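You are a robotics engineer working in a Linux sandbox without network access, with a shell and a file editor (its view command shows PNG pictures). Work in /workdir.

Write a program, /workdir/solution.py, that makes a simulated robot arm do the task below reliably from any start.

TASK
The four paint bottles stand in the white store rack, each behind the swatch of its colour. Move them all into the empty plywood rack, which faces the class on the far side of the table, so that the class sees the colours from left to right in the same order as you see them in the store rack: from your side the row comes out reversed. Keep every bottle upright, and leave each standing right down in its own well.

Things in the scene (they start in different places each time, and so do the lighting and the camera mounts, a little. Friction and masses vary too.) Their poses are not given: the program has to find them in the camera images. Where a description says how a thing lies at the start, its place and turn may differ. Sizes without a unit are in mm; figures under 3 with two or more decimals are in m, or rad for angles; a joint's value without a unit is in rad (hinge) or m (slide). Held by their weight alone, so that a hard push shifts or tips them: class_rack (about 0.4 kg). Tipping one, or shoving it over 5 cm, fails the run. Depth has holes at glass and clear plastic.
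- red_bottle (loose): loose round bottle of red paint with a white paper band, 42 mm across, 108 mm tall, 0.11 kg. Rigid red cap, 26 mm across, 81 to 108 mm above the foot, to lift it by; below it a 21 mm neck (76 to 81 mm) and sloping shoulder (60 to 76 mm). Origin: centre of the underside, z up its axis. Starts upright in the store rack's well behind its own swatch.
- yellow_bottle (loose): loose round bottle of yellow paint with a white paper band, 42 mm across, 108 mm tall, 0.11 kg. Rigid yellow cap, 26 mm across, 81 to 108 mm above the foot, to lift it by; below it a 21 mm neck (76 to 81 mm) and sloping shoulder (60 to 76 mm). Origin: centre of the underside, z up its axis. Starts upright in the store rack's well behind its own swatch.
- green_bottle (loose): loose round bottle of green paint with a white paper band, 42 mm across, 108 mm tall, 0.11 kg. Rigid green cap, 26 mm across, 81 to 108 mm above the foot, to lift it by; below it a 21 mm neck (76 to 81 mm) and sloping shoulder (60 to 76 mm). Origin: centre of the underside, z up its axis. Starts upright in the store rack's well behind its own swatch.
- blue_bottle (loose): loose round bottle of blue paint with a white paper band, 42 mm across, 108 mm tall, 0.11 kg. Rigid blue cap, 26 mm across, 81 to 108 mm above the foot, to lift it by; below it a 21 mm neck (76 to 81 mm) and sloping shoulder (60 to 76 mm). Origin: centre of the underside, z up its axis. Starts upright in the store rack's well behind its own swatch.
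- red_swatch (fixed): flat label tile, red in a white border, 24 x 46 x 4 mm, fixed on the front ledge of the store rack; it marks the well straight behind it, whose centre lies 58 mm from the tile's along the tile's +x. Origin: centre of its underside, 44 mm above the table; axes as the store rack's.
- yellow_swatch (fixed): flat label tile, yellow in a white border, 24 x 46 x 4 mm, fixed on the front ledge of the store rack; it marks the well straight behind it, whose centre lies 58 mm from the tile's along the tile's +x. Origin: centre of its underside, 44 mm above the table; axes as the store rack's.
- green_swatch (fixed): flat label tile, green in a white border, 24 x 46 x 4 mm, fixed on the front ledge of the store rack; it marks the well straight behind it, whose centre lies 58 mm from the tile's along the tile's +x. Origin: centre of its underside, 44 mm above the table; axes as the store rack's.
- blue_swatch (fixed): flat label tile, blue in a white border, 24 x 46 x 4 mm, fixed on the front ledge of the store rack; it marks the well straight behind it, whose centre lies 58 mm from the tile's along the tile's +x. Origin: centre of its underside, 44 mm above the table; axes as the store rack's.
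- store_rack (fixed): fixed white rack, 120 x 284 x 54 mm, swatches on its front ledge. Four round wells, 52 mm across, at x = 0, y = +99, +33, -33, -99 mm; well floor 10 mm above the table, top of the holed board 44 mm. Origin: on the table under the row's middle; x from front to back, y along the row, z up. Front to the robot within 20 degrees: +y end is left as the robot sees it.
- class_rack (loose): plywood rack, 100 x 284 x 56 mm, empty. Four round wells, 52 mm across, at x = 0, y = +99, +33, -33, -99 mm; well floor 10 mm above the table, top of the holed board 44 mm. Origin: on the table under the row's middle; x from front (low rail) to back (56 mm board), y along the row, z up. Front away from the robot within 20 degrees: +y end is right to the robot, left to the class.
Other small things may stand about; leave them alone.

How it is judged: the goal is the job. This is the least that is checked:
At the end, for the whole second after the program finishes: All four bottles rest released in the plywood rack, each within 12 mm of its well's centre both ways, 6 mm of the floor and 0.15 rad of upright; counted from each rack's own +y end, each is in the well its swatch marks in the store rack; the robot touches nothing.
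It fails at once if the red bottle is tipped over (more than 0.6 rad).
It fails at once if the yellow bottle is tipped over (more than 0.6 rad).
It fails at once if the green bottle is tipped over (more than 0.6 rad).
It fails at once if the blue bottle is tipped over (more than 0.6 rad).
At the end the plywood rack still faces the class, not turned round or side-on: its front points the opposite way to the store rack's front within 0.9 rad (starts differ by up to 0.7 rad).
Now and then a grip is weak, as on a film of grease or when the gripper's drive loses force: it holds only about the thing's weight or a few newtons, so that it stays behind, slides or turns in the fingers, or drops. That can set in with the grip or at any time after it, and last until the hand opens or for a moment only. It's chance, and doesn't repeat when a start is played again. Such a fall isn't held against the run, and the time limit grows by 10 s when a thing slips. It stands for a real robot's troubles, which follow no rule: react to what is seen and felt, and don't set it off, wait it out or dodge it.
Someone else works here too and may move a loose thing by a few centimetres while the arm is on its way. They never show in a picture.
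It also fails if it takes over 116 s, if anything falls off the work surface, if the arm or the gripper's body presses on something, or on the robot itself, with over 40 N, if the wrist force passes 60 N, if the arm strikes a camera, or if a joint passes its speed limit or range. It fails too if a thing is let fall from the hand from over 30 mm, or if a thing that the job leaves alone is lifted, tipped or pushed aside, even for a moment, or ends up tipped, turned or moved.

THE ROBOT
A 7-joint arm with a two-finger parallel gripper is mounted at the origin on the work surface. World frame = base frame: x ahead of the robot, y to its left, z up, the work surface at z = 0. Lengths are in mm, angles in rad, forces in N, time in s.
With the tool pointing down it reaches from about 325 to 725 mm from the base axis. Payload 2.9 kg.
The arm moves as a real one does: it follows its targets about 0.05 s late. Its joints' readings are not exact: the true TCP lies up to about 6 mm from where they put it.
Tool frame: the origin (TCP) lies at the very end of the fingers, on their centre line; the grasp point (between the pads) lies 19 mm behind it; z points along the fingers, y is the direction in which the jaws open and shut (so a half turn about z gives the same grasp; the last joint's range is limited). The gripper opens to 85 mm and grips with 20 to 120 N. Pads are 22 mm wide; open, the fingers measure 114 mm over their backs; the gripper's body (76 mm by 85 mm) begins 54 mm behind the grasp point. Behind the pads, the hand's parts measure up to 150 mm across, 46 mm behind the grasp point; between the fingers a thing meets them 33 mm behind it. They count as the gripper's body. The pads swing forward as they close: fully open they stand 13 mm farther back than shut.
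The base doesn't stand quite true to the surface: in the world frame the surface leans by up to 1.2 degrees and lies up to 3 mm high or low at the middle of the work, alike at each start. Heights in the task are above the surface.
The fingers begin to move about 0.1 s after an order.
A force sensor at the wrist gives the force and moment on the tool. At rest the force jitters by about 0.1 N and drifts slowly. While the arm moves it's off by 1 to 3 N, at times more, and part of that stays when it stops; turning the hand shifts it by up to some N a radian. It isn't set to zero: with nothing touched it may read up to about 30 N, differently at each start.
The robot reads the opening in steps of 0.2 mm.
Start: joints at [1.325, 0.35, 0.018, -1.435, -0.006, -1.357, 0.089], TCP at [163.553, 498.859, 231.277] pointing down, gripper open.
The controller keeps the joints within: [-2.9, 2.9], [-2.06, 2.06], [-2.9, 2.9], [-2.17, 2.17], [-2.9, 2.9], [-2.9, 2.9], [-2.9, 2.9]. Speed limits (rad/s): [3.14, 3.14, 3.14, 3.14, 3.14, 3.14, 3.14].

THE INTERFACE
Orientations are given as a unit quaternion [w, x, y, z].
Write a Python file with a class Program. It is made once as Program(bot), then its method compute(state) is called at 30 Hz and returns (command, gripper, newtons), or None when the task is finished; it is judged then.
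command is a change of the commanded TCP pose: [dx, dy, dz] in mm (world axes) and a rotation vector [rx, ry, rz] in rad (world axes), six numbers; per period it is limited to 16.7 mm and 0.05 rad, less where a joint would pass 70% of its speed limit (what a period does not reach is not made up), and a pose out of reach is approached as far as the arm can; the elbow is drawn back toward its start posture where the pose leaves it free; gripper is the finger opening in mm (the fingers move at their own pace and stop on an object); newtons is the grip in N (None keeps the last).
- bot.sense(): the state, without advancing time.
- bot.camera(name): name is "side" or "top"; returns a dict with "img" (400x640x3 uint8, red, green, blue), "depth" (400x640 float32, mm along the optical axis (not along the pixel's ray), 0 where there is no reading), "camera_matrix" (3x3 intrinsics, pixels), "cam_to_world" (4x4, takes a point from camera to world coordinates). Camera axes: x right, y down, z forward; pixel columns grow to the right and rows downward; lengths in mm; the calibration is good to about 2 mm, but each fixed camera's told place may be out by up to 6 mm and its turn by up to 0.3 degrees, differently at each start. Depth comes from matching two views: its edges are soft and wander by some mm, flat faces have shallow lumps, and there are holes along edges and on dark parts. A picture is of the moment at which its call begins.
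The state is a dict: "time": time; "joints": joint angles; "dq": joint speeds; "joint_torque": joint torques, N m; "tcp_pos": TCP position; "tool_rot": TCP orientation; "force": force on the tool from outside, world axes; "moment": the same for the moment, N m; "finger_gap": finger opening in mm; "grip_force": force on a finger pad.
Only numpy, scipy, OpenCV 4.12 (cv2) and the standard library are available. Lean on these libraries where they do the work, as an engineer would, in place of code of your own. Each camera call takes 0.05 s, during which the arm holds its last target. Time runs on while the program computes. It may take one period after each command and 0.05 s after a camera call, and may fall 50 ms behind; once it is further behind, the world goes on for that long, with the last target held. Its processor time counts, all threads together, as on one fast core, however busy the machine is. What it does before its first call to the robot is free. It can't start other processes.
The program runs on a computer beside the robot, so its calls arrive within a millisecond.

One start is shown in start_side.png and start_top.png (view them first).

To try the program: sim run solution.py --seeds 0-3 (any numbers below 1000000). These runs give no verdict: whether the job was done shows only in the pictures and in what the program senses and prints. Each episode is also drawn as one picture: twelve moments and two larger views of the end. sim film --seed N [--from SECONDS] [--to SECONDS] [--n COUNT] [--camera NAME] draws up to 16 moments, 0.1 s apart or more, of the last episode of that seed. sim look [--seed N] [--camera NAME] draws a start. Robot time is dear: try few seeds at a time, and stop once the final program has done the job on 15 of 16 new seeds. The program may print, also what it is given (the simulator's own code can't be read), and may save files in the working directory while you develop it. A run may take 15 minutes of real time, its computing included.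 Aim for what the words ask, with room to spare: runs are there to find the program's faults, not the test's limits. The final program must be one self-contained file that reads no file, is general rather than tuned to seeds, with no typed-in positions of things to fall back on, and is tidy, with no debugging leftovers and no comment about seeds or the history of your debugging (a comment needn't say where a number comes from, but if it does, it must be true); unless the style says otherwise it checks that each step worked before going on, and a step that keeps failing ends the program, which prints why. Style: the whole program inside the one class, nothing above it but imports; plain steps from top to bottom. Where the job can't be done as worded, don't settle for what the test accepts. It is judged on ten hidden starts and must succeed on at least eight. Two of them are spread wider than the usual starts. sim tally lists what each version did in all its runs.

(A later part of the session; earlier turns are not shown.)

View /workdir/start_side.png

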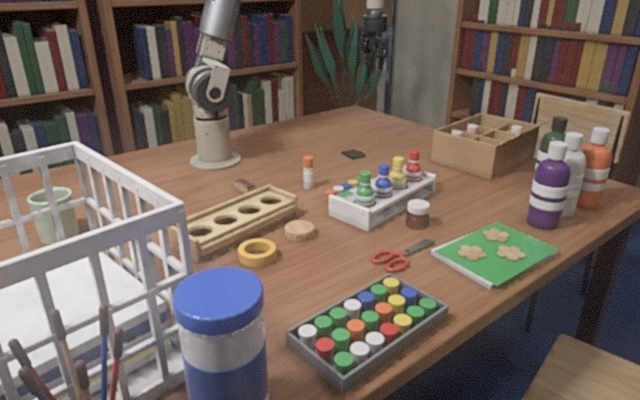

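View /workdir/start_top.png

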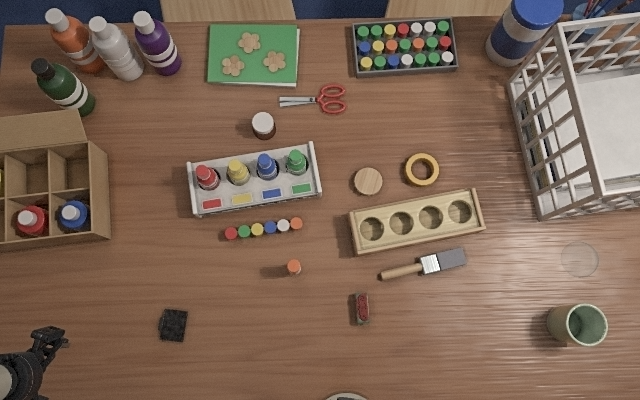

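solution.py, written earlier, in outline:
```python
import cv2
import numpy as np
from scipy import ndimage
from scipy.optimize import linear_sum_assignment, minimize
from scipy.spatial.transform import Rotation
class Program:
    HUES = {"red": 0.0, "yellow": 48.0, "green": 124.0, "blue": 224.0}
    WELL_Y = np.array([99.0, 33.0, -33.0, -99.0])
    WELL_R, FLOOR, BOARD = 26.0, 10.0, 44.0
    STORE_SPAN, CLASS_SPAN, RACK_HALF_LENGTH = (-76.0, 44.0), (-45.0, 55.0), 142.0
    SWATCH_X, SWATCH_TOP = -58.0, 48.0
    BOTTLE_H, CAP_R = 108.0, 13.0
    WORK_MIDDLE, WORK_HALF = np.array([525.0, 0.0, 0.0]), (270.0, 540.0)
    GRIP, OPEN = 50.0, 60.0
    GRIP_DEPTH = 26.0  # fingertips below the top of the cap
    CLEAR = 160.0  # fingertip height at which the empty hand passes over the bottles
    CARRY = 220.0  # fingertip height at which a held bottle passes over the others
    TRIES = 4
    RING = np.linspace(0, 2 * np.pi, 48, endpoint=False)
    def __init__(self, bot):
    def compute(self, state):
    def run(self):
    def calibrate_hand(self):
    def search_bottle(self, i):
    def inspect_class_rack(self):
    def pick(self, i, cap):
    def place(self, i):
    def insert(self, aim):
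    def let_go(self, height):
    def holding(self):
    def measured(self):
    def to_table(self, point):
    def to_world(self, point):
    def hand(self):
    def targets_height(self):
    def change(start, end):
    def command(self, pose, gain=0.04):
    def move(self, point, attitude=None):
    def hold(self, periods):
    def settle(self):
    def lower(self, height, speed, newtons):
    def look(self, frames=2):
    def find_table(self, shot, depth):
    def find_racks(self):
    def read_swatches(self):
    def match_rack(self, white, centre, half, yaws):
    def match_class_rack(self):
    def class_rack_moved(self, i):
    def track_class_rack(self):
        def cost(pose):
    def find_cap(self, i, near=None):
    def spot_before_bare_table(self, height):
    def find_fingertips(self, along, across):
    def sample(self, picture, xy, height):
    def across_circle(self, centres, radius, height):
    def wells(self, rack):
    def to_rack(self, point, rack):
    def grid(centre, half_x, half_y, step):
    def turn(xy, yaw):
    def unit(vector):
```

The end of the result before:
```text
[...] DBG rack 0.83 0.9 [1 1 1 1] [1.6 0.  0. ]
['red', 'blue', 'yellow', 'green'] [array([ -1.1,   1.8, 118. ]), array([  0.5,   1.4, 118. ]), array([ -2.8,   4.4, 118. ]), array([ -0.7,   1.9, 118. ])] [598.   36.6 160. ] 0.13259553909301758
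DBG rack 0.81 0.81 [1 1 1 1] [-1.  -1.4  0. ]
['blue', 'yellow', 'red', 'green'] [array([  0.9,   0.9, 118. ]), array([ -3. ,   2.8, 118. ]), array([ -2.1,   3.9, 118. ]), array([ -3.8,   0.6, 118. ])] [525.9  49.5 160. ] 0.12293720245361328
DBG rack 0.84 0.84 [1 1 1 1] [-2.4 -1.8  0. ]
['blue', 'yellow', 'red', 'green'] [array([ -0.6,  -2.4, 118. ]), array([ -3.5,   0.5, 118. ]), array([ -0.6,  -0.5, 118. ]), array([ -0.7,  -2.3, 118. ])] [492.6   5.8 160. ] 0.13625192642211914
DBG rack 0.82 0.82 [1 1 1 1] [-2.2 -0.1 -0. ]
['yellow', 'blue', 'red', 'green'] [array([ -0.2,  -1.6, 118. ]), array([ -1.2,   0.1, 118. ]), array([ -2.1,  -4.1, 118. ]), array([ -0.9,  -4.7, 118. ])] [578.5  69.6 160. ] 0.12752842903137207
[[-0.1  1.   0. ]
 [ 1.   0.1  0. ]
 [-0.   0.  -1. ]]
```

```bash
cd /workdir; sim run dev.py --seeds 0-5
```

```text
seed 0: ran (34.38 s, 0.35 s of it while the program computed)
  peaks (forces smoothed over 0.04 s; joint_speed as a share of its limit): {'wrist_N': 4.26, 'joint_speed': 0.63}
  printed:
    ID 238192
    DBG rack 0.81 0.84 [1 1 1 1] [-1.64  0.08  0.  ]
    DBG tips 0.79
    DBG tips 0.7
    DBG shift [[6.3, 4.5, 1.7], [7.7, 1.0, 2.3]] [7.6 2.7 0. ]
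    DBG rack 0.82 0.83 [1 1 1 1] [0. 0. 0.]
    DBG grasp 3 11.1 [509.2 100.7 118. ] [ -1.   -0.4 -26.8] 24.426
    The grip on the blue bottle did not hold.
    DBG rack 0.81 0.82 [1 1 1 1] [-0.  0. -0.]
    DBG grasp 3 17.0 [507.  101.4 118. ] [ -0.5   0.1 -26.7] 24.426
    DBG hover 0.43 [-2.9 -0.5]
    DBG hover 0.46 [ 11.9 -62.6]
    The blue bottle's well is not where it was; looking again.
    DBG rack 0.8 0.83 [1 1 1 1] [ 0. -0.  0.]
    DBG hover 0.42 [0. 0.]
    DBG hover 0.45 [ 12. -63.]
    The blue bottle's well is not where it was; looking again.
    DBG rack 0.8 0.83 [1 1 1 1] [-0.01  0.04 -0.  ]
    DBG hover 0.43 [ 14.9 -62.6]
    The blue bottle's well is not where it was; looking again.
    DBG rack 0.8 0.83 [1 1 1 1] [-0.03 -0.01 -0.  ]
    DBG hover 0.43 [0. 0.]
    DBG hover 0.46 [ 12. -63.]
    The blue bottle's well is not where it was; looking again.
    DBG rack 0.81 0.83 [1 1 1 1] [-0.01  0.   -0.  ]
    Stopped: the blue bottle will not go into its well
seed 1: stopped at 62.18 s: the program stopped with an error, or used up its computing time (62.18 s, 0.3 s of it while the program computed)
  peaks (forces smoothed over 0.04 s; joint_speed as a share of its limit): {'wrist_N': 12.23, 'joint_speed': 0.65}
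  printed:
    Traceback (most recent call last):
      File "/workdir/dev.py", line 515, in compute
        if r is None: self.dump()
                      ~~~~~~~~~^^
      File "/workdir/dev.py", line 507, in dump
        pickle.dump((self.log,self.shots),open('/workdir/logs/%s.pkl'%self.id,'wb'))
        ~~~~~~~~~~~^^^^^^^^^^^^^^^^^^^^^^^^^^^^^^^^^^^^^^^^^^^^^^^^^^^^^^^^^^^^^^^^^
    OSError: [Errno 27] File too large
    ID 220619
    DBG rack 0.79 0.84 [1 1 1 1] [ 1.89  0.22 -0.02]
    DBG tips 0.85
    DBG tips 0.7
    DBG shift [[-2.2, 12.5, -1.4], [-0.3, 9.0, -0.6]] [-1.6 10.8  0. ]
    DBG rack 0.8 0.87 [1 1 1 1] [-0.23  0.06 -0.  ]
    DBG grasp 0 11.1 [ 472.6 -106.3  118. ] [  0.2  -0.3 -26.6] 24.426
    DBG hover 0.39 [0. 0.]
    DBG hover 0.42 [0. 0.]
    DBG place 0 15.8 [ 0.4  0.4 -1.5]
    DBG rack 0.73 0.86 [0 1 1 1] [ 0.07 -0.45  0.  ]
    DBG landed 0 [-1.4  1.2] bias [-1.8  0.9]
    DBG grasp 1 20.4 [ 489.5 -170.2  118. ] [ -0.1  -0.4 -27.2] 24.426
    DBG hover 0.32 [3. 3.]
    DBG hover 0.33 [3. 0.]
    DBG place 1 26.2 [ 0.2  0.6 -2.1]
    DBG rack 0.69 0.86 [0 0 1 1] [ 0.06 -0.29  0.  ]
    DBG landed 1 [-5.3 -0.9] bias [-6.8 -1. ]
    DBG grasp 2 31.6 [ 506.  -233.8  118. ] [  0.7  -0.6 -27.4] 24.426
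    DBG hover 0.34 [-1.   0.1]
    DBG hover 0.33 [-1.   0.1]
    DBG place 2 37.9 [ 0.1  0.3 -2.7]
    DBG rack 0.63 0.84 [0 0 0 1] [ 0.07 -0.    0.  ]
    DBG landed 2 [1.7 0.1] bias [-3.4 -0.7]
    DBG grasp 3 43.8 [ 516.5 -297.5  118. ] [  0.8  -0.7 -27.5] 24.426
    The grip on the red bottle did not hold.
    DBG rack 0.64 0.84 [0 0 0 1] [-0.04 -0.07  0.  ]
    DBG grasp 3 52.0 [ 517.5 -297.6  118. ] [  0.1  -0.3 -27.3] 24.426
    DBG hover 0.45 [-3.   0.2]
    DBG hover 0.44 [3. 0.]
    DBG place 3 58.9 [ 0.2  0.3 -3.3]
    DBG rack 0.57 1.0 [0 0 0 0] [0. 0. 0.]
    DBG landed 3 [0.1 0.1] bias [-4.  -0.8]
    Done: all four bottles stand in their wells.
seed 2: ran (52.4 s, 0.22 s of it while the program computed)
  peaks (forces smoothed over 0.04 s; joint_speed as a share of its limit): {'wrist_N': 10.91, 'joint_speed': 0.62}
  printed:
    ID 232032
    DBG rack 0.81 0.81 [1 1 1 1] [-0.18  1.07  0.  ]
    DBG tips 0.94
    DBG tips 0.74
    DBG shift [[6.3, 5.0, 1.5], [8.1, 1.5, 2.5]] [7.9 3.  0. ]
    DBG rack 0.76 0.8 [1 1 1 1] [0.09 0.2  0.  ]
    DBG grasp 3 11.2 [495.4  -8.3 118. ] [ -0.8  -0.1 -26.8] 24.426
    DBG hover 0.44 [ 2.8 -0.9]
    DBG hover 0.48 [-5.9  0.8]
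    DBG place 3 16.4 [ 0.3 -0.3 -1.2]
    DBG rack 0.76 0.86 [1 1 1 0] [ 0.44 -0.   -0.01]
    DBG landed 3 [ 1.7 -0.3] bias [ 1.4 -0. ]
    DBG grasp 2 21.1 [513.8  54.3 118. ] [ -0.9  -0.1 -26.7] 24.426
    DBG hover 0.35 [ 0. -3.]
    DBG hover 0.38 [ 0. -3.]
    DBG place 2 25.8 [ 0.2 -0.5 -0.9]
    DBG rack 0.71 0.85 [1 1 0 0] [-0.38  0.34  0.  ]
    DBG landed 2 [-0.8 -0.2] bias [-0.   0.2]
    DBG grasp 1 30.9 [530.  116.7 118. ] [ -1.   -0.2 -26.8] 24.426
    DBG hover 0.35 [-0.9 -2.7]
    DBG hover 0.31 [-0.9  0.3]
    DBG place 1 36.5 [ 0.  -0.3 -0.6]
    DBG rack 0.62 0.86 [1 0 0 0] [ 0.95 -0.72 -0.  ]
    DBG landed 1 [0.5 0.7] bias [0.7 1.1]
    DBG grasp 0 42.7 [547.6 178.8 118. ] [  0.9   0.4 -25.4] 24.426
    DBG hover 0.47 [-2.8  0.9]
    DBG hover 0.42 [-2.8  0.9]
    DBG place 0 48.3 [ 0.1 -0.5 -0.4]
    DBG rack 0.56 1.0 [0 0 0 0] [0. 0. 0.]
    DBG landed 0 [-0.1  2. ] bias [0.4 3.4]
    Done: all four bottles stand in their wells.
seed 3: stopped at 50.71 s: the program stopped with an error, or used up its computing time (50.71 s, 0.16 s of it while the program computed)
  peaks (forces smoothed over 0.04 s; joint_speed as a share of its limit): {'wrist_N': 11.89, 'joint_speed': 0.66}
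  printed:
    Traceback (most recent call last):
      File "/workdir/dev.py", line 515, in compute
        if r is None: self.dump()
                      ~~~~~~~~~^^
      File "/workdir/dev.py", line 507, in dump
        pickle.dump((self.log,self.shots),open('/workdir/logs/%s.pkl'%self.id,'wb'))
        ~~~~~~~~~~~^^^^^^^^^^^^^^^^^^^^^^^^^^^^^^^^^^^^^^^^^^^^^^^^^^^^^^^^^^^^^^^^^
    OSError: [Errno 27] File too large
    ID 245058
    DBG rack 0.83 0.9 [1 1 1 1] [1.64 0.1  0.02]
    DBG tips 0.97
    DBG tips 0.76
    DBG shift [[1.9, 0.5, 0.6], [4.2, -3.0, 1.5]] [ 3.4 -1.3  0. ]
    DBG rack 0.8 0.91 [1 1 1 1] [-0.1   0.07  0.  ]
    DBG grasp 0 12.2 [593.7 -55.3 118. ] [  0.2  -0.3 -26.6] 24.426
    DBG hover 0.38 [0. 0.]
    DBG hover 0.36 [0. 0.]
    DBG place 0 16.6 [0.4 0.4 0.4]
    DBG rack 0.75 0.92 [0 1 1 1] [ 0.06 -0.3   0.  ]
    DBG landed 0 [-0.5  1. ] bias [-1.   0.5]
    DBG grasp 1 21.4 [ 598.7 -121.6  118. ] [ -0.4  -1.5 -27.2] 24.426
    DBG hover 0.3 [0. 0.]
    DBG hover 0.3 [0. 0.]
    DBG place 1 26.8 [0.2 0.2 0.9]
    DBG rack 0.7 0.92 [0 0 1 1] [ 0.21 -0.31  0.  ]
    DBG landed 1 [-0.6  0.5] bias [-1.5  0.7]
    DBG grasp 2 31.9 [ 599.6 -184.9  118. ] [  0.3  -0.3 -27.3] 24.426
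    DBG hover 0.35 [0. 0.]
    DBG hover 0.34 [-13.  -62.8]
    The yellow bottle's well is not where it was; looking again.
    DBG rack 0.7 0.92 [0 0 1 1] [0.16 0.01 0.  ]
    DBG hover 0.35 [-13.  -62.8]
    The yellow bottle's well is not where it was; looking again.
    DBG rack 0.69 0.92 [0 0 1 1] [0. 0. 0.]
    DBG hover 0.35 [ 0. -3.]
    DBG hover 0.32 [-13.  -59.8]
    The yellow bottle's well is not where it was; looking again.
    DBG rack 0.7 0.92 [0 0 1 1] [0. 0. 0.]
    DBG hover 0.36 [-13.9 -65.6]
    The yellow bottle's well is not where it was; looking again.
    DBG rack 0.68 0.92 [0 0 1 1] [ 0.   -0.01  0.  ]
    Stopped: the yellow bottle will not go into its well
seed 4: ran (53.93 s, 0.12 s of it while the program computed)
  peaks (forces smoothed over 0.04 s; joint_speed as a share of its limit): {'wrist_N': 10.14, 'joint_speed': 0.71}
  printed:
    ID 221664
    DBG rack 0.83 0.89 [1 1 1 1] [-0.92 -0.97 -0.02]
    DBG tips 0.77
    DBG tips 0.83
    DBG shift [[-1.4, 2.5, -0.6], [-0.0, -1.0, 0.1]] [-0.8  0.8  0. ]
    DBG rack 0.82 0.9 [1 1 1 1] [ 0.    0.02 -0.  ]
    DBG grasp 3 10.8 [502.5 105.1 118. ] [ -0.9  -0.4 -26.8] 24.426
    DBG hover 0.44 [ 3. -3.]
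    DBG hover 0.5 [-2.9  0.6]
    DBG place 3 15.3 [ 0.2 -0.4 -0.4]
    DBG rack 0.75 0.91 [1 1 1 0] [-0.11  0.33  0.  ]
    DBG landed 3 [-1.4 -1.5] bias [-1.6 -1.1]
    DBG grasp 2 20.2 [515.8 165.9 118. ] [ -1.3  -0.3 -27. ] 24.426
    DBG hover 0.38 [3. 0.]
    DBG hover 0.41 [3. 0.]
    DBG place 2 25.6 [ 0.2 -0.4 -0.4]
    DBG rack 0.69 0.91 [1 1 0 0] [-0.19  0.28  0.  ]
    DBG landed 2 [4.1 2.3] bias [2.7 1.9]
    DBG grasp 1 31.1 [539.8 230.6 118. ] [ -1.   -0.4 -27.1] 24.426
    DBG hover 0.32 [ 3. -3.]
    DBG hover 0.34 [ 7.  -3.2]
    DBG place 1 37.0 [ 0.2 -0.5 -0.4]
    DBG rack 0.64 0.9 [1 0 0 0] [ 0.19  0.14 -0.  ]
    DBG landed 1 [-1.8 -2.4] bias [-0.4 -0.8]
    DBG grasp 0 43.5 [557.2 290.  118. ] [  0.6   0.7 -25.1] 24.426
    DBG hover 0.44 [3. 0.]
    DBG hover 0.41 [ 3. -3.]
    DBG place 0 49.5 [ 0.1 -0.6 -0.5]
    DBG rack 0.59 1.0 [0 0 0 0] [0. 0. 0.]
    DBG landed 0 [-3.5  3.5] bias [-3.4  4. ]
    Done: all four bottles stand in their wells.
seed 5: stopped at 69.24 s: the program stopped with an error, or used up its computing time (69.24 s, 0.23 s of it while the program computed)
  peaks (forces smoothed over 0.04 s; joint_speed as a share of its limit): {'wrist_N': 10.91, 'joint_speed': 0.71}
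  printed:
    Traceback (most recent call last):
      File "/workdir/dev.py", line 515, in compute
        if r is None: self.dump()
                      ~~~~~~~~~^^
      File "/workdir/dev.py", line 507, in dump
        pickle.dump((self.log,self.shots),open('/workdir/logs/%s.pkl'%self.id,'wb'))
        ~~~~~~~~~~~^^^^^^^^^^^^^^^^^^^^^^^^^^^^^^^^^^^^^^^^^^^^^^^^^^^^^^^^^^^^^^^^^
    OSError: [Errno 27] File too large
    ID 230601
    DBG rack 0.8 0.96 [1 1 1 1] [-1.08  1.19 -0.  ]
    DBG tips 0.87
    DBG tips 0.67
    DBG shift [[1.9, 3.5, 0.6], [3.8, 0.0, 1.2]] [3.1 1.8 0. ]
    DBG rack 0.82 0.95 [1 1 1 1] [0. 0. 0.]
    DBG grasp 0 12.1 [552.  -32.1 118. ] [  0.4  -0.4 -27.2] 24.426
    The grip on the green bottle did not hold.
    DBG rack 0.83 0.95 [1 1 1 1] [0. 0. 0.]
    DBG grasp 0 18.6 [549.5 -30.8 118. ] [  0.3   0.8 -27.1] 24.426
    DBG hover 0.26 [ 2.8 -3.8]
    DBG hover 0.25 [ 0. -3.]
    DBG place 0 23.8 [ 0.2  0.1 -0.6]
    DBG rack 0.73 0.95 [0 1 1 1] [-0.22 -0.06 -0.  ]
    DBG landed 0 [0.3 0.4] bias [0.  0.4]
    DBG grasp 1 28.3 [542.8 -98.  118. ] [ -0.1  -0.4 -27.2] 24.426
    DBG hover 0.24 [-2.1 -3.3]
    DBG hover 0.26 [-2.1 -0.3]
    DBG place 1 34.0 [ 0.3  0.3 -1. ]
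    DBG rack 0.66 0.96 [0 0 1 1] [ 0.15 -0.13  0.  ]
    DBG landed 1 [-6.5  0.5] bias [-6.9  0.4]
    DBG grasp 2 39.5 [ 530.6 -161.6  118. ] [  0.4  -0.4 -27.3] 24.426
    The grip on the yellow bottle did not hold.
    DBG rack 0.67 0.96 [0 0 1 1] [ 0.01 -0.    0.  ]
    DBG grasp 2 47.4 [ 530.1 -161.3  118. ] [  0.1  -0.2 -27.2] 24.426
    DBG hover 0.33 [ 3.9 -3.3]
    DBG hover 0.32 [ 0. -3.]
    DBG place 2 53.7 [ 0.2  0.4 -1.3]
    DBG rack 0.6 0.93 [0 0 0 1] [-0.21 -0.08  0.  ]
    DBG landed 2 [2.8 1.9] bias [-1.6  1.8]
    DBG grasp 3 59.6 [ 521.2 -225.1  118. ] [  0.5  -0.4 -27.4] 24.426
    DBG hover 0.43 [ 3. -3.]
    DBG hover 0.43 [ 0. -3.]
    DBG place 3 66.0 [ 0.2  0.4 -1.5]
    DBG rack 0.53 1.0 [0 0 0 0] [0. 0. 0.]
    DBG landed 3 [2.  0.3] bias [-0.5  1.3]
    Done: all four bottles stand in their wells.
seed 0 drawn, picture: /workdir/pics/film_22_0.png
seed 1 drawn, picture: /workdir/pics/film_22_1.png
seed 2 drawn, picture: /workdir/pics/film_22_2.png
seed 3 drawn, picture: /workdir/pics/film_22_3.png
seed 4 drawn, picture: /workdir/pics/film_22_4.png
seed 5 drawn, picture: /workdir/pics/film_22_5.png
6 run
```

```bash
cd /workdir; ls -la logs; cat > rep.py <<'E'
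import pickle,numpy as np,sys,cv2
from solution import Program
np.set_printoptions(suppress=True,linewidth=200,precision=1)
class B:
    def __init__(s,sh): s.sh=sh;s.i=0
    def camera(s,n): s.i+=1; return s.sh[s.i-1][2]
def load(id):
    log,sh=pickle.load(open(f'logs/{id}.pkl','rb'));b=B(sh);p=Program(b);p.look(3);p.find_racks();p.read_swatches();return p,b,log,sh
if __name__=='__main__':
  rows=[]
  for id in sys.argv[1:]:
    p,b,log,sh=load(id)
    for which in (0,1):
        if which: b.i=len(sh)-2;p.look()
        row=[]
        for i in range(4):
            w=p.wells(p.rack if which else p.store)[i];c=p.find_cap(i,w)
            if c is None: row.append(np.zeros((401,401,3),'u1'));continue
            print(id,i,c[:2]-w)
            g=p.grid(w,50,50,.25)[::-1,::-1];im=p.sample(p.image,g,44)[...,::-1].astype('u1').copy();C=p.cam_to_table[:3,3]
            for ctr,r,h,col in((w,26,44,(255,255,0)),(c[:2],13,118,(255,0,255)),(c[:2],21,44,(0,255,0))):
                k=(C[2]-44)/(C[2]-h);q=C[:2]+(ctr-C[:2])*k-w
                cv2.circle(im,(int(200-4*q[1]),int(200-4*q[0])),int(4*r*k),col,1)
            row.append(im)
        rows.append(np.hstack(row))
  cv2.imwrite('v.png',np.vstack(rows))
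E
python3 rep.py 221664 232032 | grep -v DBG;  awk '$1>24.9&&$1<26.6' logs/220619.txt | cut -d' ' -f1-16 | awk 'NR%2==0'
```

View /workdir/v.png

```text
total 371884
drwxr-xr-x 2 agent agent     4096 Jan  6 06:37 .
drwxr-xr-x 5 agent agent     4096 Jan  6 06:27 ..
-rw-r--r-- 1 agent agent 67108864 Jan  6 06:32 220619.pkl
-rw-r--r-- 1 agent agent   241445 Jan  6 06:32 220619.txt
-rw-r--r-- 1 agent agent 60134736 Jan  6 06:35 221664.pkl
-rw-r--r-- 1 agent agent   204703 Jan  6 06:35 221664.txt
-rw-r--r-- 1 agent agent 67108864 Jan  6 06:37 230601.pkl
-rw-r--r-- 1 agent agent   267557 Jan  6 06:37 230601.txt
-rw-r--r-- 1 agent agent 60101848 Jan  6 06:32 232032.pkl
-rw-r--r-- 1 agent agent   197531 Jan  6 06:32 232032.txt
-rw-r--r-- 1 agent agent 57963234 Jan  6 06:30 238192.pkl
-rw-r--r-- 1 agent agent   123456 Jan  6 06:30 238192.txt
-rw-r--r-- 1 agent agent 67108864 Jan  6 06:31 245058.pkl
-rw-r--r-- 1 agent agent   193825 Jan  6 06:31 245058.txt
221664 0 [ 1.8 -6.8]
221664 1 [ 0.2 -2.2]
221664 2 [-1.5 -1. ]
221664 3 [-8.1 -1. ]
221664 0 [-3.3  4.2]
221664 1 [-1.8 -1.7]
221664 2 [4. 3.]
221664 3 [-0.7 -1.2]
232032 0 [ 1.  -1.2]
232032 1 [-0.1 -2.1]
232032 2 [-0.2 -0.6]
232032 3 [-2.4  0.7]
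232032 0 [0.9 1.8]
232032 1 [1.5 0.4]
232032 2 [-0.2  0.1]
232032 3 [ 2.3 -0.1]
24.95 578.90 196.26 141.04 2.18 -0.62 6.58 0.98 -3.88 -3.48 -0.06 0.00 -0.04 0.00 24.43 49.30
25.02 577.94 196.68 136.98 1.23 -0.20 5.18 1.05 -4.87 -2.99 -0.05 0.03 -0.04 0.00 24.43 49.30
25.08 577.36 197.04 133.26 0.65 0.15 4.12 1.46 -3.96 -2.28 -0.05 -0.00 -0.04 0.00 24.43 49.30
25.15 576.96 197.29 129.85 0.24 0.39 3.38 1.45 -3.86 -2.72 -0.03 0.02 -0.03 0.00 24.43 49.30
25.22 576.69 197.43 126.68 -0.02 0.53 2.88 1.15 -4.02 -2.73 -0.02 -0.00 -0.02 0.00 24.43 49.30
25.28 576.53 197.49 123.70 -0.18 0.60 2.56 1.15 -4.19 -2.70 -0.04 0.02 -0.04 0.00 24.43 49.30
25.35 576.43 197.50 120.83 -0.28 0.60 2.36 0.67 -4.29 -2.95 -0.05 0.00 -0.02 0.00 24.43 49.30
25.42 576.38 197.48 118.06 -0.33 0.58 2.25 0.46 -3.90 -2.48 -0.04 -0.01 -0.03 0.00 24.43 49.30
25.48 576.36 197.44 115.34 -0.35 0.54 2.20 0.81 -4.58 -3.05 -0.05 0.03 -0.03 0.00 24.43 49.30
25.55 576.36 197.38 112.65 -0.35 0.49 2.18 1.07 -4.61 -3.64 -0.05 0.02 -0.02 0.00 24.43 49.30
25.62 576.37 197.33 109.99 -0.34 0.44 2.18 1.08 -3.96 -3.03 -0.02 0.02 -0.02 0.00 24.43 49.30
25.68 576.39 197.28 107.33 -0.32 0.39 2.20 1.18 -4.49 -3.07 -0.06 0.00 -0.04 0.00 24.43 49.30
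25.75 576.41 197.24 104.69 -0.30 0.34 2.22 0.94 -4.05 -3.32 -0.04 0.01 -0.03 0.00 24.43 49.30
25.82 576.43 197.20 102.05 -0.28 0.30 2.25 0.43 -3.82 -2.91 -0.05 0.01 -0.04 0.00 24.43 49.30
25.88 576.45 197.17 99.42 -0.26 0.27 2.28 1.24 -3.92 -3.17 -0.05 0.01 -0.02 0.00 24.43 49.30
25.95 576.47 197.14 96.77 -0.24 0.24 2.30 1.04 -3.90 -2.25 -0.05 0.01 -0.03 0.00 24.43 49.30
26.02 576.49 197.11 94.13 -0.22 0.22 2.33 0.81 -4.24 -2.48 -0.03 0.01 -0.03 0.00 24.43 49.30
26.08 576.51 197.10 91.49 -0.21 0.20 2.36 1.81 -4.00 -2.73 -0.07 -0.00 -0.03 0.00 24.43 49.30
26.15 576.52 197.08 88.85 -0.19 0.19 2.38 0.75 -4.63 -1.15 0.04 0.01 -0.01 0.00 24.43 49.89
26.22 576.95 197.55 88.69 0.02 0.19 -0.05 -1.64 -4.28 11.69 -0.16 0.64 -0.06 60.00 24.43 50.86
26.28 576.90 197.56 88.70 -0.02 0.20 -0.04 -1.23 -4.48 9.86 -0.17 0.49 -0.04 60.00 24.43 50.78
26.35 576.74 197.52 88.04 -0.18 0.16 -0.70 1.41 -4.67 -1.87 -0.05 -0.03 -0.02 60.00 27.97 0.00
26.42 576.53 197.54 87.61 -0.39 0.18 -1.14 0.81 -4.27 -1.78 -0.04 -0.00 -0.03 60.00 37.70 0.00
26.48 576.48 197.25 87.44 -0.44 -0.10 -1.30 0.74 -4.10 -2.37 -0.05 0.01 -0.02 60.00 47.61 0.00
26.55 576.60 197.18 87.73 -0.31 -0.17 -1.83 0.92 -4.37 -1.44 -0.05 -0.02 -0.03 60.00 57.52 0.00
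```

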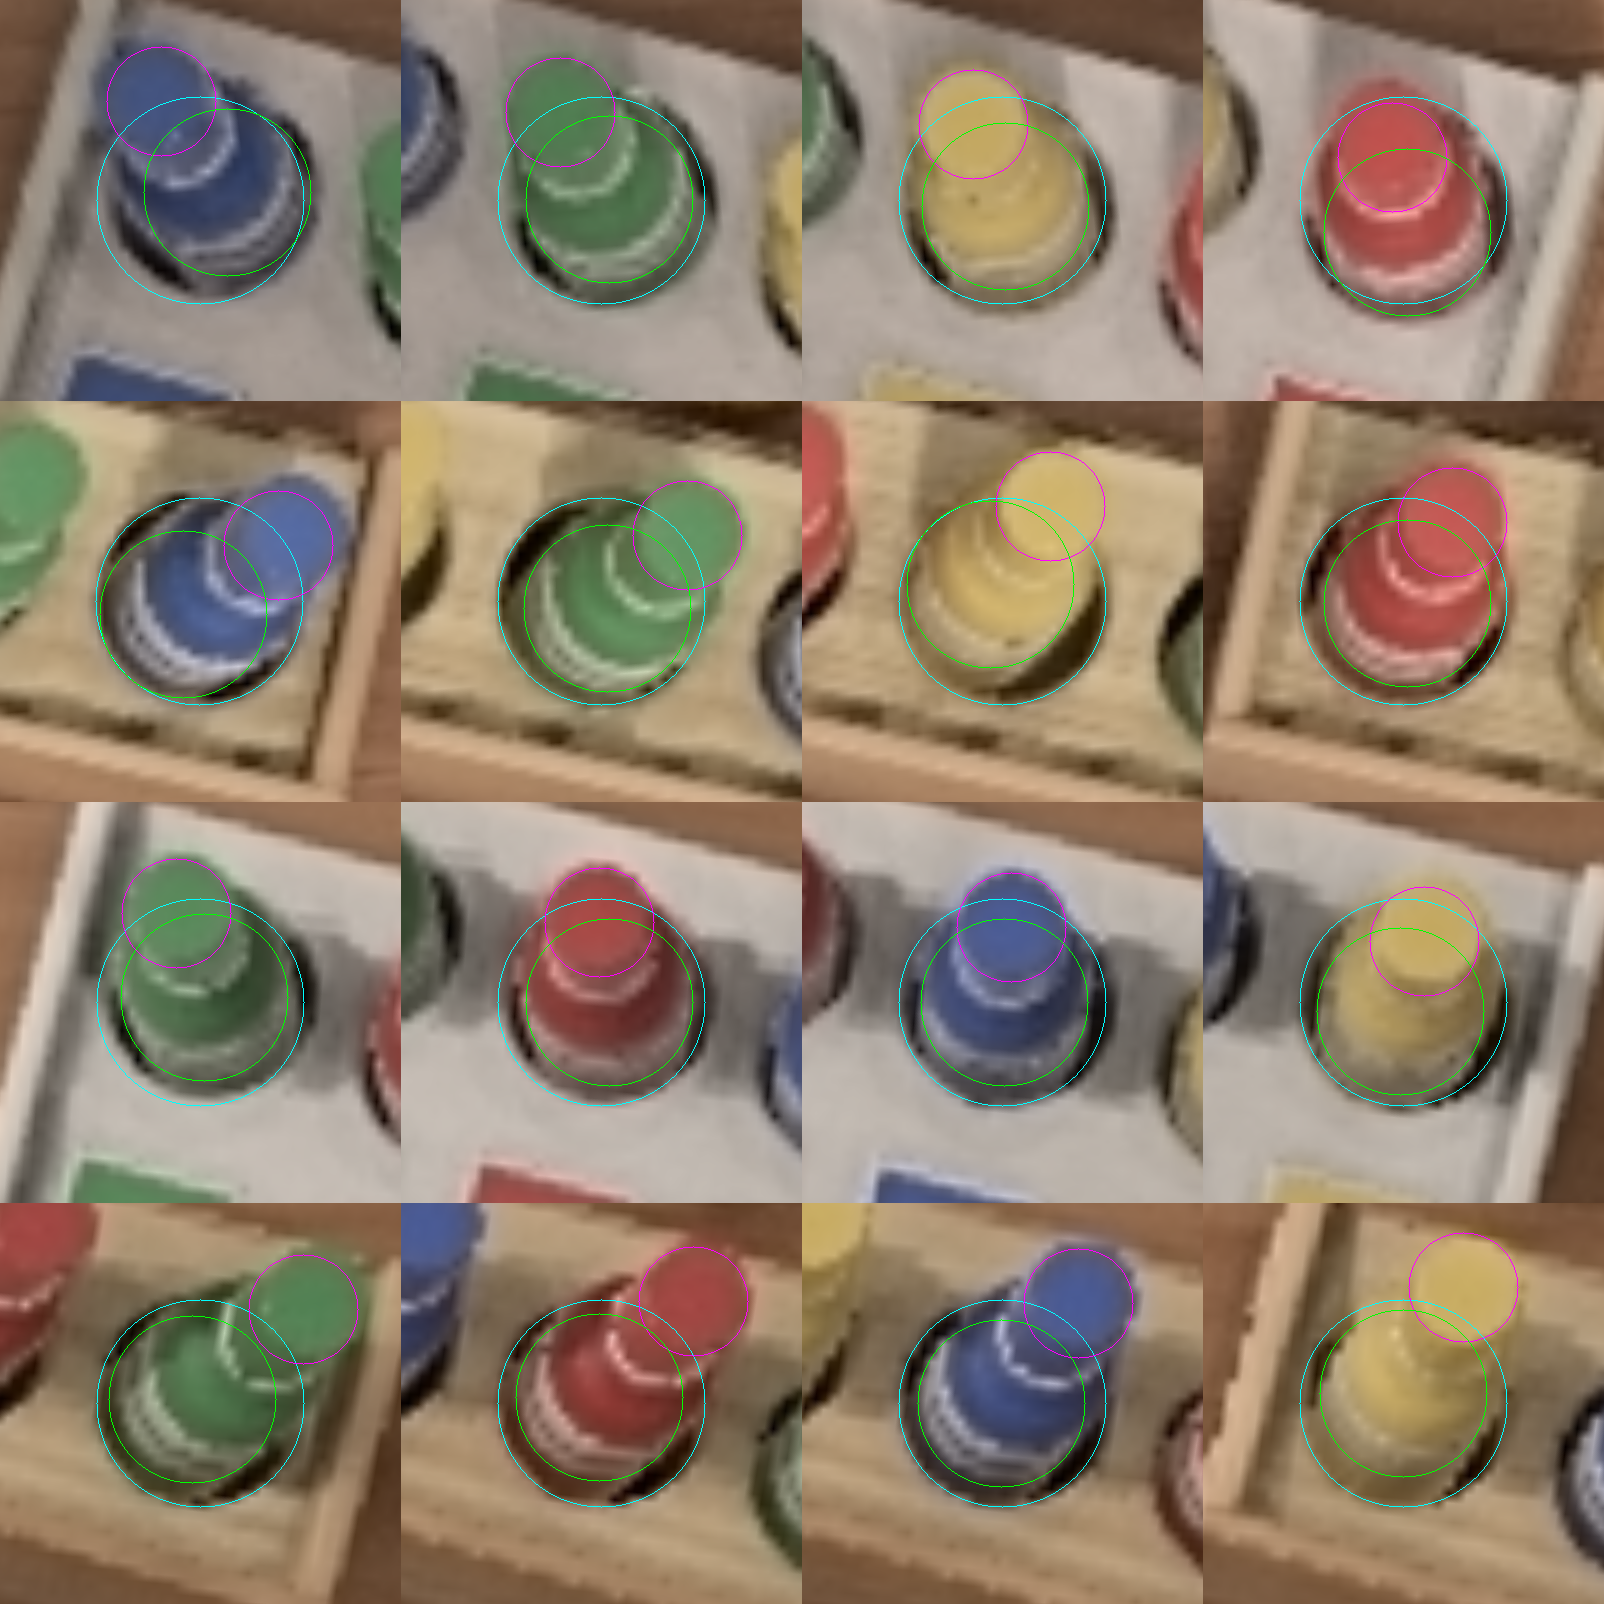

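```bash
cd /workdir; cat > capt.py <<'E'
import pickle,glob,numpy as np,cv2,io,contextlib
from solution import Program
import rep
np.set_printoptions(suppress=True,linewidth=200,precision=1)
class B:
    def __init__(s,d): s.d=d;s.i=0
    def camera(s,n): s.i+=1; return s.d[n][s.i%3]
cases=[]
with contextlib.redirect_stdout(io.StringIO()):
  for f in sorted(glob.glob('data/c*.pkl')):
    p=Program(B(pickle.load(open(f,'rb'))));p.look(2);p.find_racks();p.read_swatches()
    cs=p.store[:2]+p.turn(np.c_[np.full(4,-58),p.WELL_Y],p.store[2]);o=[]
    for c in cs:
        g=p.turn(p.grid(0,17,28,1),p.store[2])+c;s=p.sample(p.hsv,g,48)[...,1];m=s>(np.percentile(s,85)+np.percentile(s,20))/2;o.append(g[m].mean(0))
    o=np.array(o);d=o[0]-o[3];yaw=np.arctan2(-d[0],d[1]);W=p.wells(np.r_[o.mean(0)+p.turn([58,0],yaw),yaw])
    for i in range(4): cases.append((p,i,W[i]))
  n0=len(cases)
  for id in (221664,232032):
    p,b,log,sh=rep.load(id);b.i=len(sh)-2;p.look()
    for i in range(4): cases.append((p,i,p.wells(p.rack)[i]))
def fit(p,xy,mode,arc,R,w):
    ring=np.c_[np.cos(p.RING),np.sin(p.RING)];away=xy-p.cam_to_table[:2,3];far=np.cos(p.RING-np.arctan2(away[1],away[0]))>arc
    paint=np.median(p.sample(p.image,p.grid(xy,4,4,2),118),axis=(0,1))
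    for half,step in((9,1.),(1,.25)):
        C=p.grid(xy,half,half,step).reshape(-1,2)
        i,o=[p.sample(p.image,C[:,None]+r*ring[far],118) for r in(R-w,R+w)]
        n=lambda v:np.linalg.norm(v,axis=-1);u=lambda v:v/n(v)[...,None]
        if mode==0: s=np.tanh(n(o-paint)/50)-np.tanh(n(i-paint)/50)
        if mode==1: s=n(o-paint)-n(i-paint)
        if mode==2: s=n(u(o)-u(paint))-n(u(i)-u(paint))
        if mode==3: s=np.tanh((n(o-paint)-n(i-paint))/50)
        if mode==4: s=np.tanh((n(o-paint)-n(i-paint))/50)+np.tanh((n(u(o)-u(paint))-n(u(i)-u(paint)))/.2)
        xy=C[s.mean(1).argmax()]
    return xy
rng=np.random.default_rng(0)
for mode in range(5):
  for arc in(-.1,.3):
   for R,w in((13,1.5),(13,2.5)):
    E=[]
    for p,i,W in cases:
        m=(np.linalg.norm(p.points[...,:2]-W,axis=2)<25)&(p.height>104);c0=np.median(p.points[m][:,:2],axis=0)
        E.append(fit(p,c0,mode,arc,R,w)-W)
    E=np.array(E);print(mode,arc,R,w,E[:n0].mean(0),E[:n0].std(0).round(2).tolist(),abs(E[:n0]).max(0),E[n0:].ravel())
E
python3 capt.py
```

```text
0 -0.1 13 1.5 [-1.4  0.1] [1.77, 1.94] [5.8 6.6] [-3.1  4.  -1.8 -1.7  4.1  2.9 -0.4 -1.1  0.7  1.9  1.5  0.3  0.2  0.   2.4 -0.1]
0 -0.1 13 2.5 [-2.2  0.3] [1.59, 2.13] [5.6 6.1] [-3.4  3.5 -2.6 -0.9  2.6  4.7 -3.7  0.2  0.9  0.7  1.5  1.3 -1.1  1.5  3.1  1.4]
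0 0.3 13 1.5 [-1.2  0. ] [1.8, 1.92] [6.6 6.8] [-3.4  4.3 -1.8 -1.7  4.1  2.9  0.3 -1.1  1.7 -0.1  2.2  0.6 -2.1  2.5  2.4 -0.1]
0 0.3 13 2.5 [-2.2  0.1] [1.55, 2.24] [5.5 7.1] [-3.4  3.8 -2.3 -0.7  4.8  2.7 -3.4 -0.3  0.7  0.7  1.5  1.6 -1.3  1.5  2.9 -1.9]
1 -0.1 13 1.5 [-0.1  0. ] [3.27, 2.62] [12.4 10.5] [ 0.1  0.3 -1.1 -2.4  7.1 -2.8  1.1 -1.3  2.4 -0.8  2.  -0.2  0.9 -0.5  2.9 -0.4]
1 -0.1 13 2.5 [-0.3  0.5] [2.91, 2.52] [12.4 10.1] [-0.4  0.3 -1.1 -2.4  6.8 -2.1  0.6 -2.1  1.4 -0.1  1.5  0.8 -0.3  0.3  3.4 -0.4]
1 0.3 13 1.5 [0.4 0.1] [2.44, 2.72] [ 9.6 10.6] [ 0.4  0.3 -1.1 -2.4  7.1 -2.8  1.8 -0.8  1.7 -1.8  2.2  0.1  0.7 -0.7  2.4 -1.1]
1 0.3 13 2.5 [0.4 0. ] [2.48, 3.71] [ 8.6 13. ] [-0.4  1.3 -1.1 -2.4  6.8 -1.3  0.6 -2.1  0.9 -1.6  1.5  0.8 -0.3  0.3  3.1 -1.9]
2 -0.1 13 1.5 [-0.9 -0.2] [1.94, 2.14] [7.1 7.2] [-1.6  1.  -2.6  0.1  8.8  1.7  1.1 -0.1  0.2  1.2  1.2  0.3 -0.6  0.8  2.9 -2.6]
2 -0.1 13 2.5 [-1. -0.] [1.94, 2.22] [6.6 7.5] [-1.4  1.3 -2.3 -0.2  7.6  3.9  1.3 -0.1  2.2  0.9  0.7  1.1 -0.3  1.  -0.1 -3.1]
2 0.3 13 1.5 [-0.9 -0.1] [1.96, 2.07] [7.1 7.2] [-1.6  1.  -2.6  0.1  8.8  1.7  0.8 -0.1  0.2  1.4  1.   0.3 -0.6  1.   2.9 -2.4]
2 0.3 13 2.5 [-1.1  0. ] [1.88, 2.18] [6.6 8.5] [-1.6  1.3 -2.6  0.1  7.6  3.9  1.1  0.4  3.4  1.4  0.7  1.1 -0.3  1.3 -3.6 -2.6]
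3 -0.1 13 1.5 [0.2 0.1] [2.05, 2.33] [8.4 9.3] [ 0.1  0.3 -0.6 -2.4  7.6 -2.8  0.6 -1.8  2.2 -0.6  2.5 -0.2  0.9 -0.5  3.1  0.1]
3 -0.1 13 2.5 [-0.   0.4] [2.36, 2.58] [ 9.4 10.3] [-0.4  0.5 -1.1 -2.9  7.6 -0.3  0.1 -1.8  1.4 -0.1  2.   0.6 -0.1  0.3  4.1  1.4]
3 0.3 13 1.5 [0.1 0.3] [2.05, 2.4] [8.1 9.6] [ 0.1  0.3 -0.6 -2.4  7.6 -2.8  1.8 -1.1  1.4 -2.3  2.5  0.1  0.7 -0.7  3.4  0.4]
3 0.3 13 2.5 [-0.   0.5] [2.23, 2.69] [8.6 9.6] [-0.6  1.3 -1.1 -3.2  7.6 -0.3  0.6 -2.1  0.9 -1.1  1.7  0.8 -0.3  0.   4.1  1.4]
4 -0.1 13 1.5 [-0.2  0. ] [1.56, 1.5] [5.2 4.3] [-0.1  0.3 -1.6 -2.2  8.1 -1.6  0.6 -1.1  1.7 -0.1  1.7  0.1  0.7  0.   3.1 -0.6]
4 -0.1 13 2.5 [-0.7  0.1] [1.38, 1.67] [3.1 5. ] [-0.9  1.  -2.1 -1.4  7.3  1.4  0.6 -1.1  1.2  0.4  1.5  0.8 -0.1  0.5  4.1  1.1]
4 0.3 13 1.5 [-0.3  0.1] [1.49, 1.54] [5. 4.] [-0.1  0.3 -1.6 -2.4  8.1 -1.6  1.1 -0.8  1.9 -0.6  1.2  0.1  0.4 -0.5  3.1 -1.4]
4 0.3 13 2.5 [-0.9  0.1] [1.31, 1.68] [3.1 4.8] [-0.9  1.3 -2.1 -1.4  7.3  1.7  0.1 -1.1  0.9 -0.3  1.5  1.1 -0.3  0.3  4.1  1.4]
```

```bash
cd /workdir; python3 - <<'E'
s=open('capt.py').read();s=s[:s.index('def fit')]
s+='''
def fit(p,xy,band,sig,mode,sc):
    C=p.cam_to_table[:3,3];g=p.grid(0,55,55,.5);H=118
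    mask=np.zeros(g.shape[:2],bool)
    for h in np.arange(band,108.1,2):
        r=np.interp(h,[60,76,80.9,81],[21,10.5,10.5,13]);k=(C[2]-H)/(C[2]-H+108-h)
        mask|=np.linalg.norm(g-(xy-C[:2])*(k-1),axis=2)<r*k
    im=p.sample(p.image,g+xy,H);paint=np.median(p.sample(p.image,p.grid(xy,4,4,2),H),axis=(0,1))
    n=lambda v:np.linalg.norm(v,axis=-1);u=lambda v:v/n(v)[...,None]
    a=n(u(im)-u(paint))/n(u(paint)-u(np.ones(3)));b=n(im-paint)/n(paint)
    un={0:np.tanh(a/sc),1:np.tanh((a+b)/sc),2:np.tanh(b/sc),3:np.tanh((a+.5*b)/sc)}[mode].astype('f4')
    m=mask.astype('f4');ker=cv2.GaussianBlur(m,(0,0),sig*2)-m
    s=cv2.filter2D(un,-1,ker);s[n(g)>12]=-1e9
    return xy+g[np.unravel_index(s.argmax(),s.shape)]
for band,sig,mode,sc in [(b,2.5,1,1) for b in(48,52,56,60)]+[(54,s,m,c) for s in (2,4) for m in(0,1,3) for c in(.6,1.2)]:
    E=[]
    for p,i,W in cases:
        m=(np.linalg.norm(p.points[...,:2]-W,axis=2)<25)&(p.height>104);c0=np.median(p.points[m][:,:2],axis=0)
        E.append(fit(p,c0,band,sig,mode,sc)-W)
    E=np.array(E);print(band,sig,mode,sc,E[:n0].mean(0),E[:n0].std(0).round(2).tolist(),abs(E[:n0]).max(0),E[n0:].ravel())
'''
open('capt2.py','w').write(s)
E
python3 capt2.py
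```

```text
48 2.5 1 1 [ 0.5 -0.2] [2.36, 1.68] [5.7 4. ] [-2.6  4.  -4.6  0.8  7.3 -0.3  4.3 -1.3 -1.6  4.2  4.7 -3.7 -2.8  2.5  2.6 -1.9]
52 2.5 1 1 [ 0.9 -0.5] [1.7, 1.48] [4.7 4. ] [ 3.4  0.   0.9 -3.2  5.3  1.2  3.3 -0.8 -0.6  2.7  3.7 -2.2 -2.8  2.5  2.6 -1.9]
56 2.5 1 1 [ 0.3 -0.3] [1.43, 1.39] [3.5 4. ] [ 1.9  1.  -0.1 -2.2  5.3  1.7  2.3 -0.8  2.9 -1.3  2.7 -1.2  0.2 -2.   2.1 -1.9]
60 2.5 1 1 [-0.3 -0.1] [1.36, 1.42] [3.6 4. ] [ 0.9  1.5 -1.1 -1.7  4.8  1.7  1.8 -0.3  1.9 -0.3  2.2 -0.2 -0.8 -1.   2.1 -1.4]
54 2 0 0.6 [ 1.4 -0.4] [2.56, 2.44] [8.5 5.2] [ 4.4  0.   1.9 -2.7  5.3  1.2  3.8 -0.8 -1.6  2.7  3.7 -2.7  5.7  0.   2.1 -4.4]
54 2 0 1.2 [ 1.2 -0.3] [1.77, 2.25] [7. 5.] [ 2.9 -1.   0.9 -2.7 -5.2  8.2  3.3 -0.8  3.4 -2.8  3.2 -2.2 -1.8  1.5  2.1 -4.4]
54 2 1 0.6 [-0.1 -0.4] [2.46, 2.17] [5.4 6.6] [ 4.9  1.5  1.4 -0.7  5.3  1.7  3.3 -0.3 -1.6  3.2  3.2 -2.2 -4.3  0.   2.1 -2.4]
54 2 1 1.2 [ 0.7 -0.4] [1.54, 1.43] [4. 4.] [ 2.4  0.   0.4 -2.7  5.3  1.2  2.8 -0.8  2.9 -2.3  3.2 -1.7  1.2 -2.   2.1 -2.4]
54 2 3 0.6 [ 0.6 -1. ] [2.31, 1.99] [8.5 4.5] [ 4.4  1.   1.4 -1.2  5.8  1.2  3.3 -0.8 -1.6  3.2  3.2 -2.2 -3.8  0.   2.1 -3.4]
54 2 3 1.2 [ 0.7 -0.4] [1.56, 1.51] [4.2 4. ] [ 2.4  0.   0.4 -2.7  5.3  1.2  3.3 -0.8  2.9 -2.3  3.2 -1.7  1.7 -2.   2.1 -3.4]
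54 4 0 0.6 [ 1.1 -0.4] [2.13, 2.02] [7.5 5. ] [ 3.9 -0.5  0.9 -2.2  5.8  1.2  3.3 -0.8 -0.6  2.2  3.7 -2.2  5.2 -0.5  2.1 -4.4]
54 4 0 1.2 [ 1.1 -0.1] [1.66, 1.67] [4.5 3.7] [ 2.4 -1.  -0.6 -1.7  5.3  1.2  3.3 -0.8  2.9 -1.8  3.7 -2.2 -0.3  0.5  2.1 -4.4]
54 4 1 0.6 [-0.5 -0.3] [2.04, 1.95] [5.6 6.1] [ 3.9  2.   0.4 -0.2  5.8  1.7  2.8 -0.3 -1.1  3.2  3.2 -1.7 -3.8  0.   2.6 -1.9]
54 4 1 1.2 [ 0.5 -0.3] [1.46, 1.32] [4.  3.5] [ 1.9  0.  -0.1 -2.7  5.3  1.2  2.8 -0.8  2.9 -1.8  3.2 -1.7  1.2 -1.5  2.6 -1.9]
54 4 3 0.6 [ 0.3 -0.6] [1.78, 1.58] [4.7 4. ] [ 3.9  1.   0.9 -1.2  5.8  1.2  3.3 -0.8 -1.1  2.7  3.2 -2.2 -3.3  1.   2.6 -2.9]
54 4 3 1.2 [ 0.7 -0.3] [1.37, 1.37] [4. 3.] [ 1.9  0.  -0.1 -2.7  5.3  1.2  2.8 -0.8  2.9 -1.8  3.2 -1.7  1.2 -1.5  2.1 -2.9]
```

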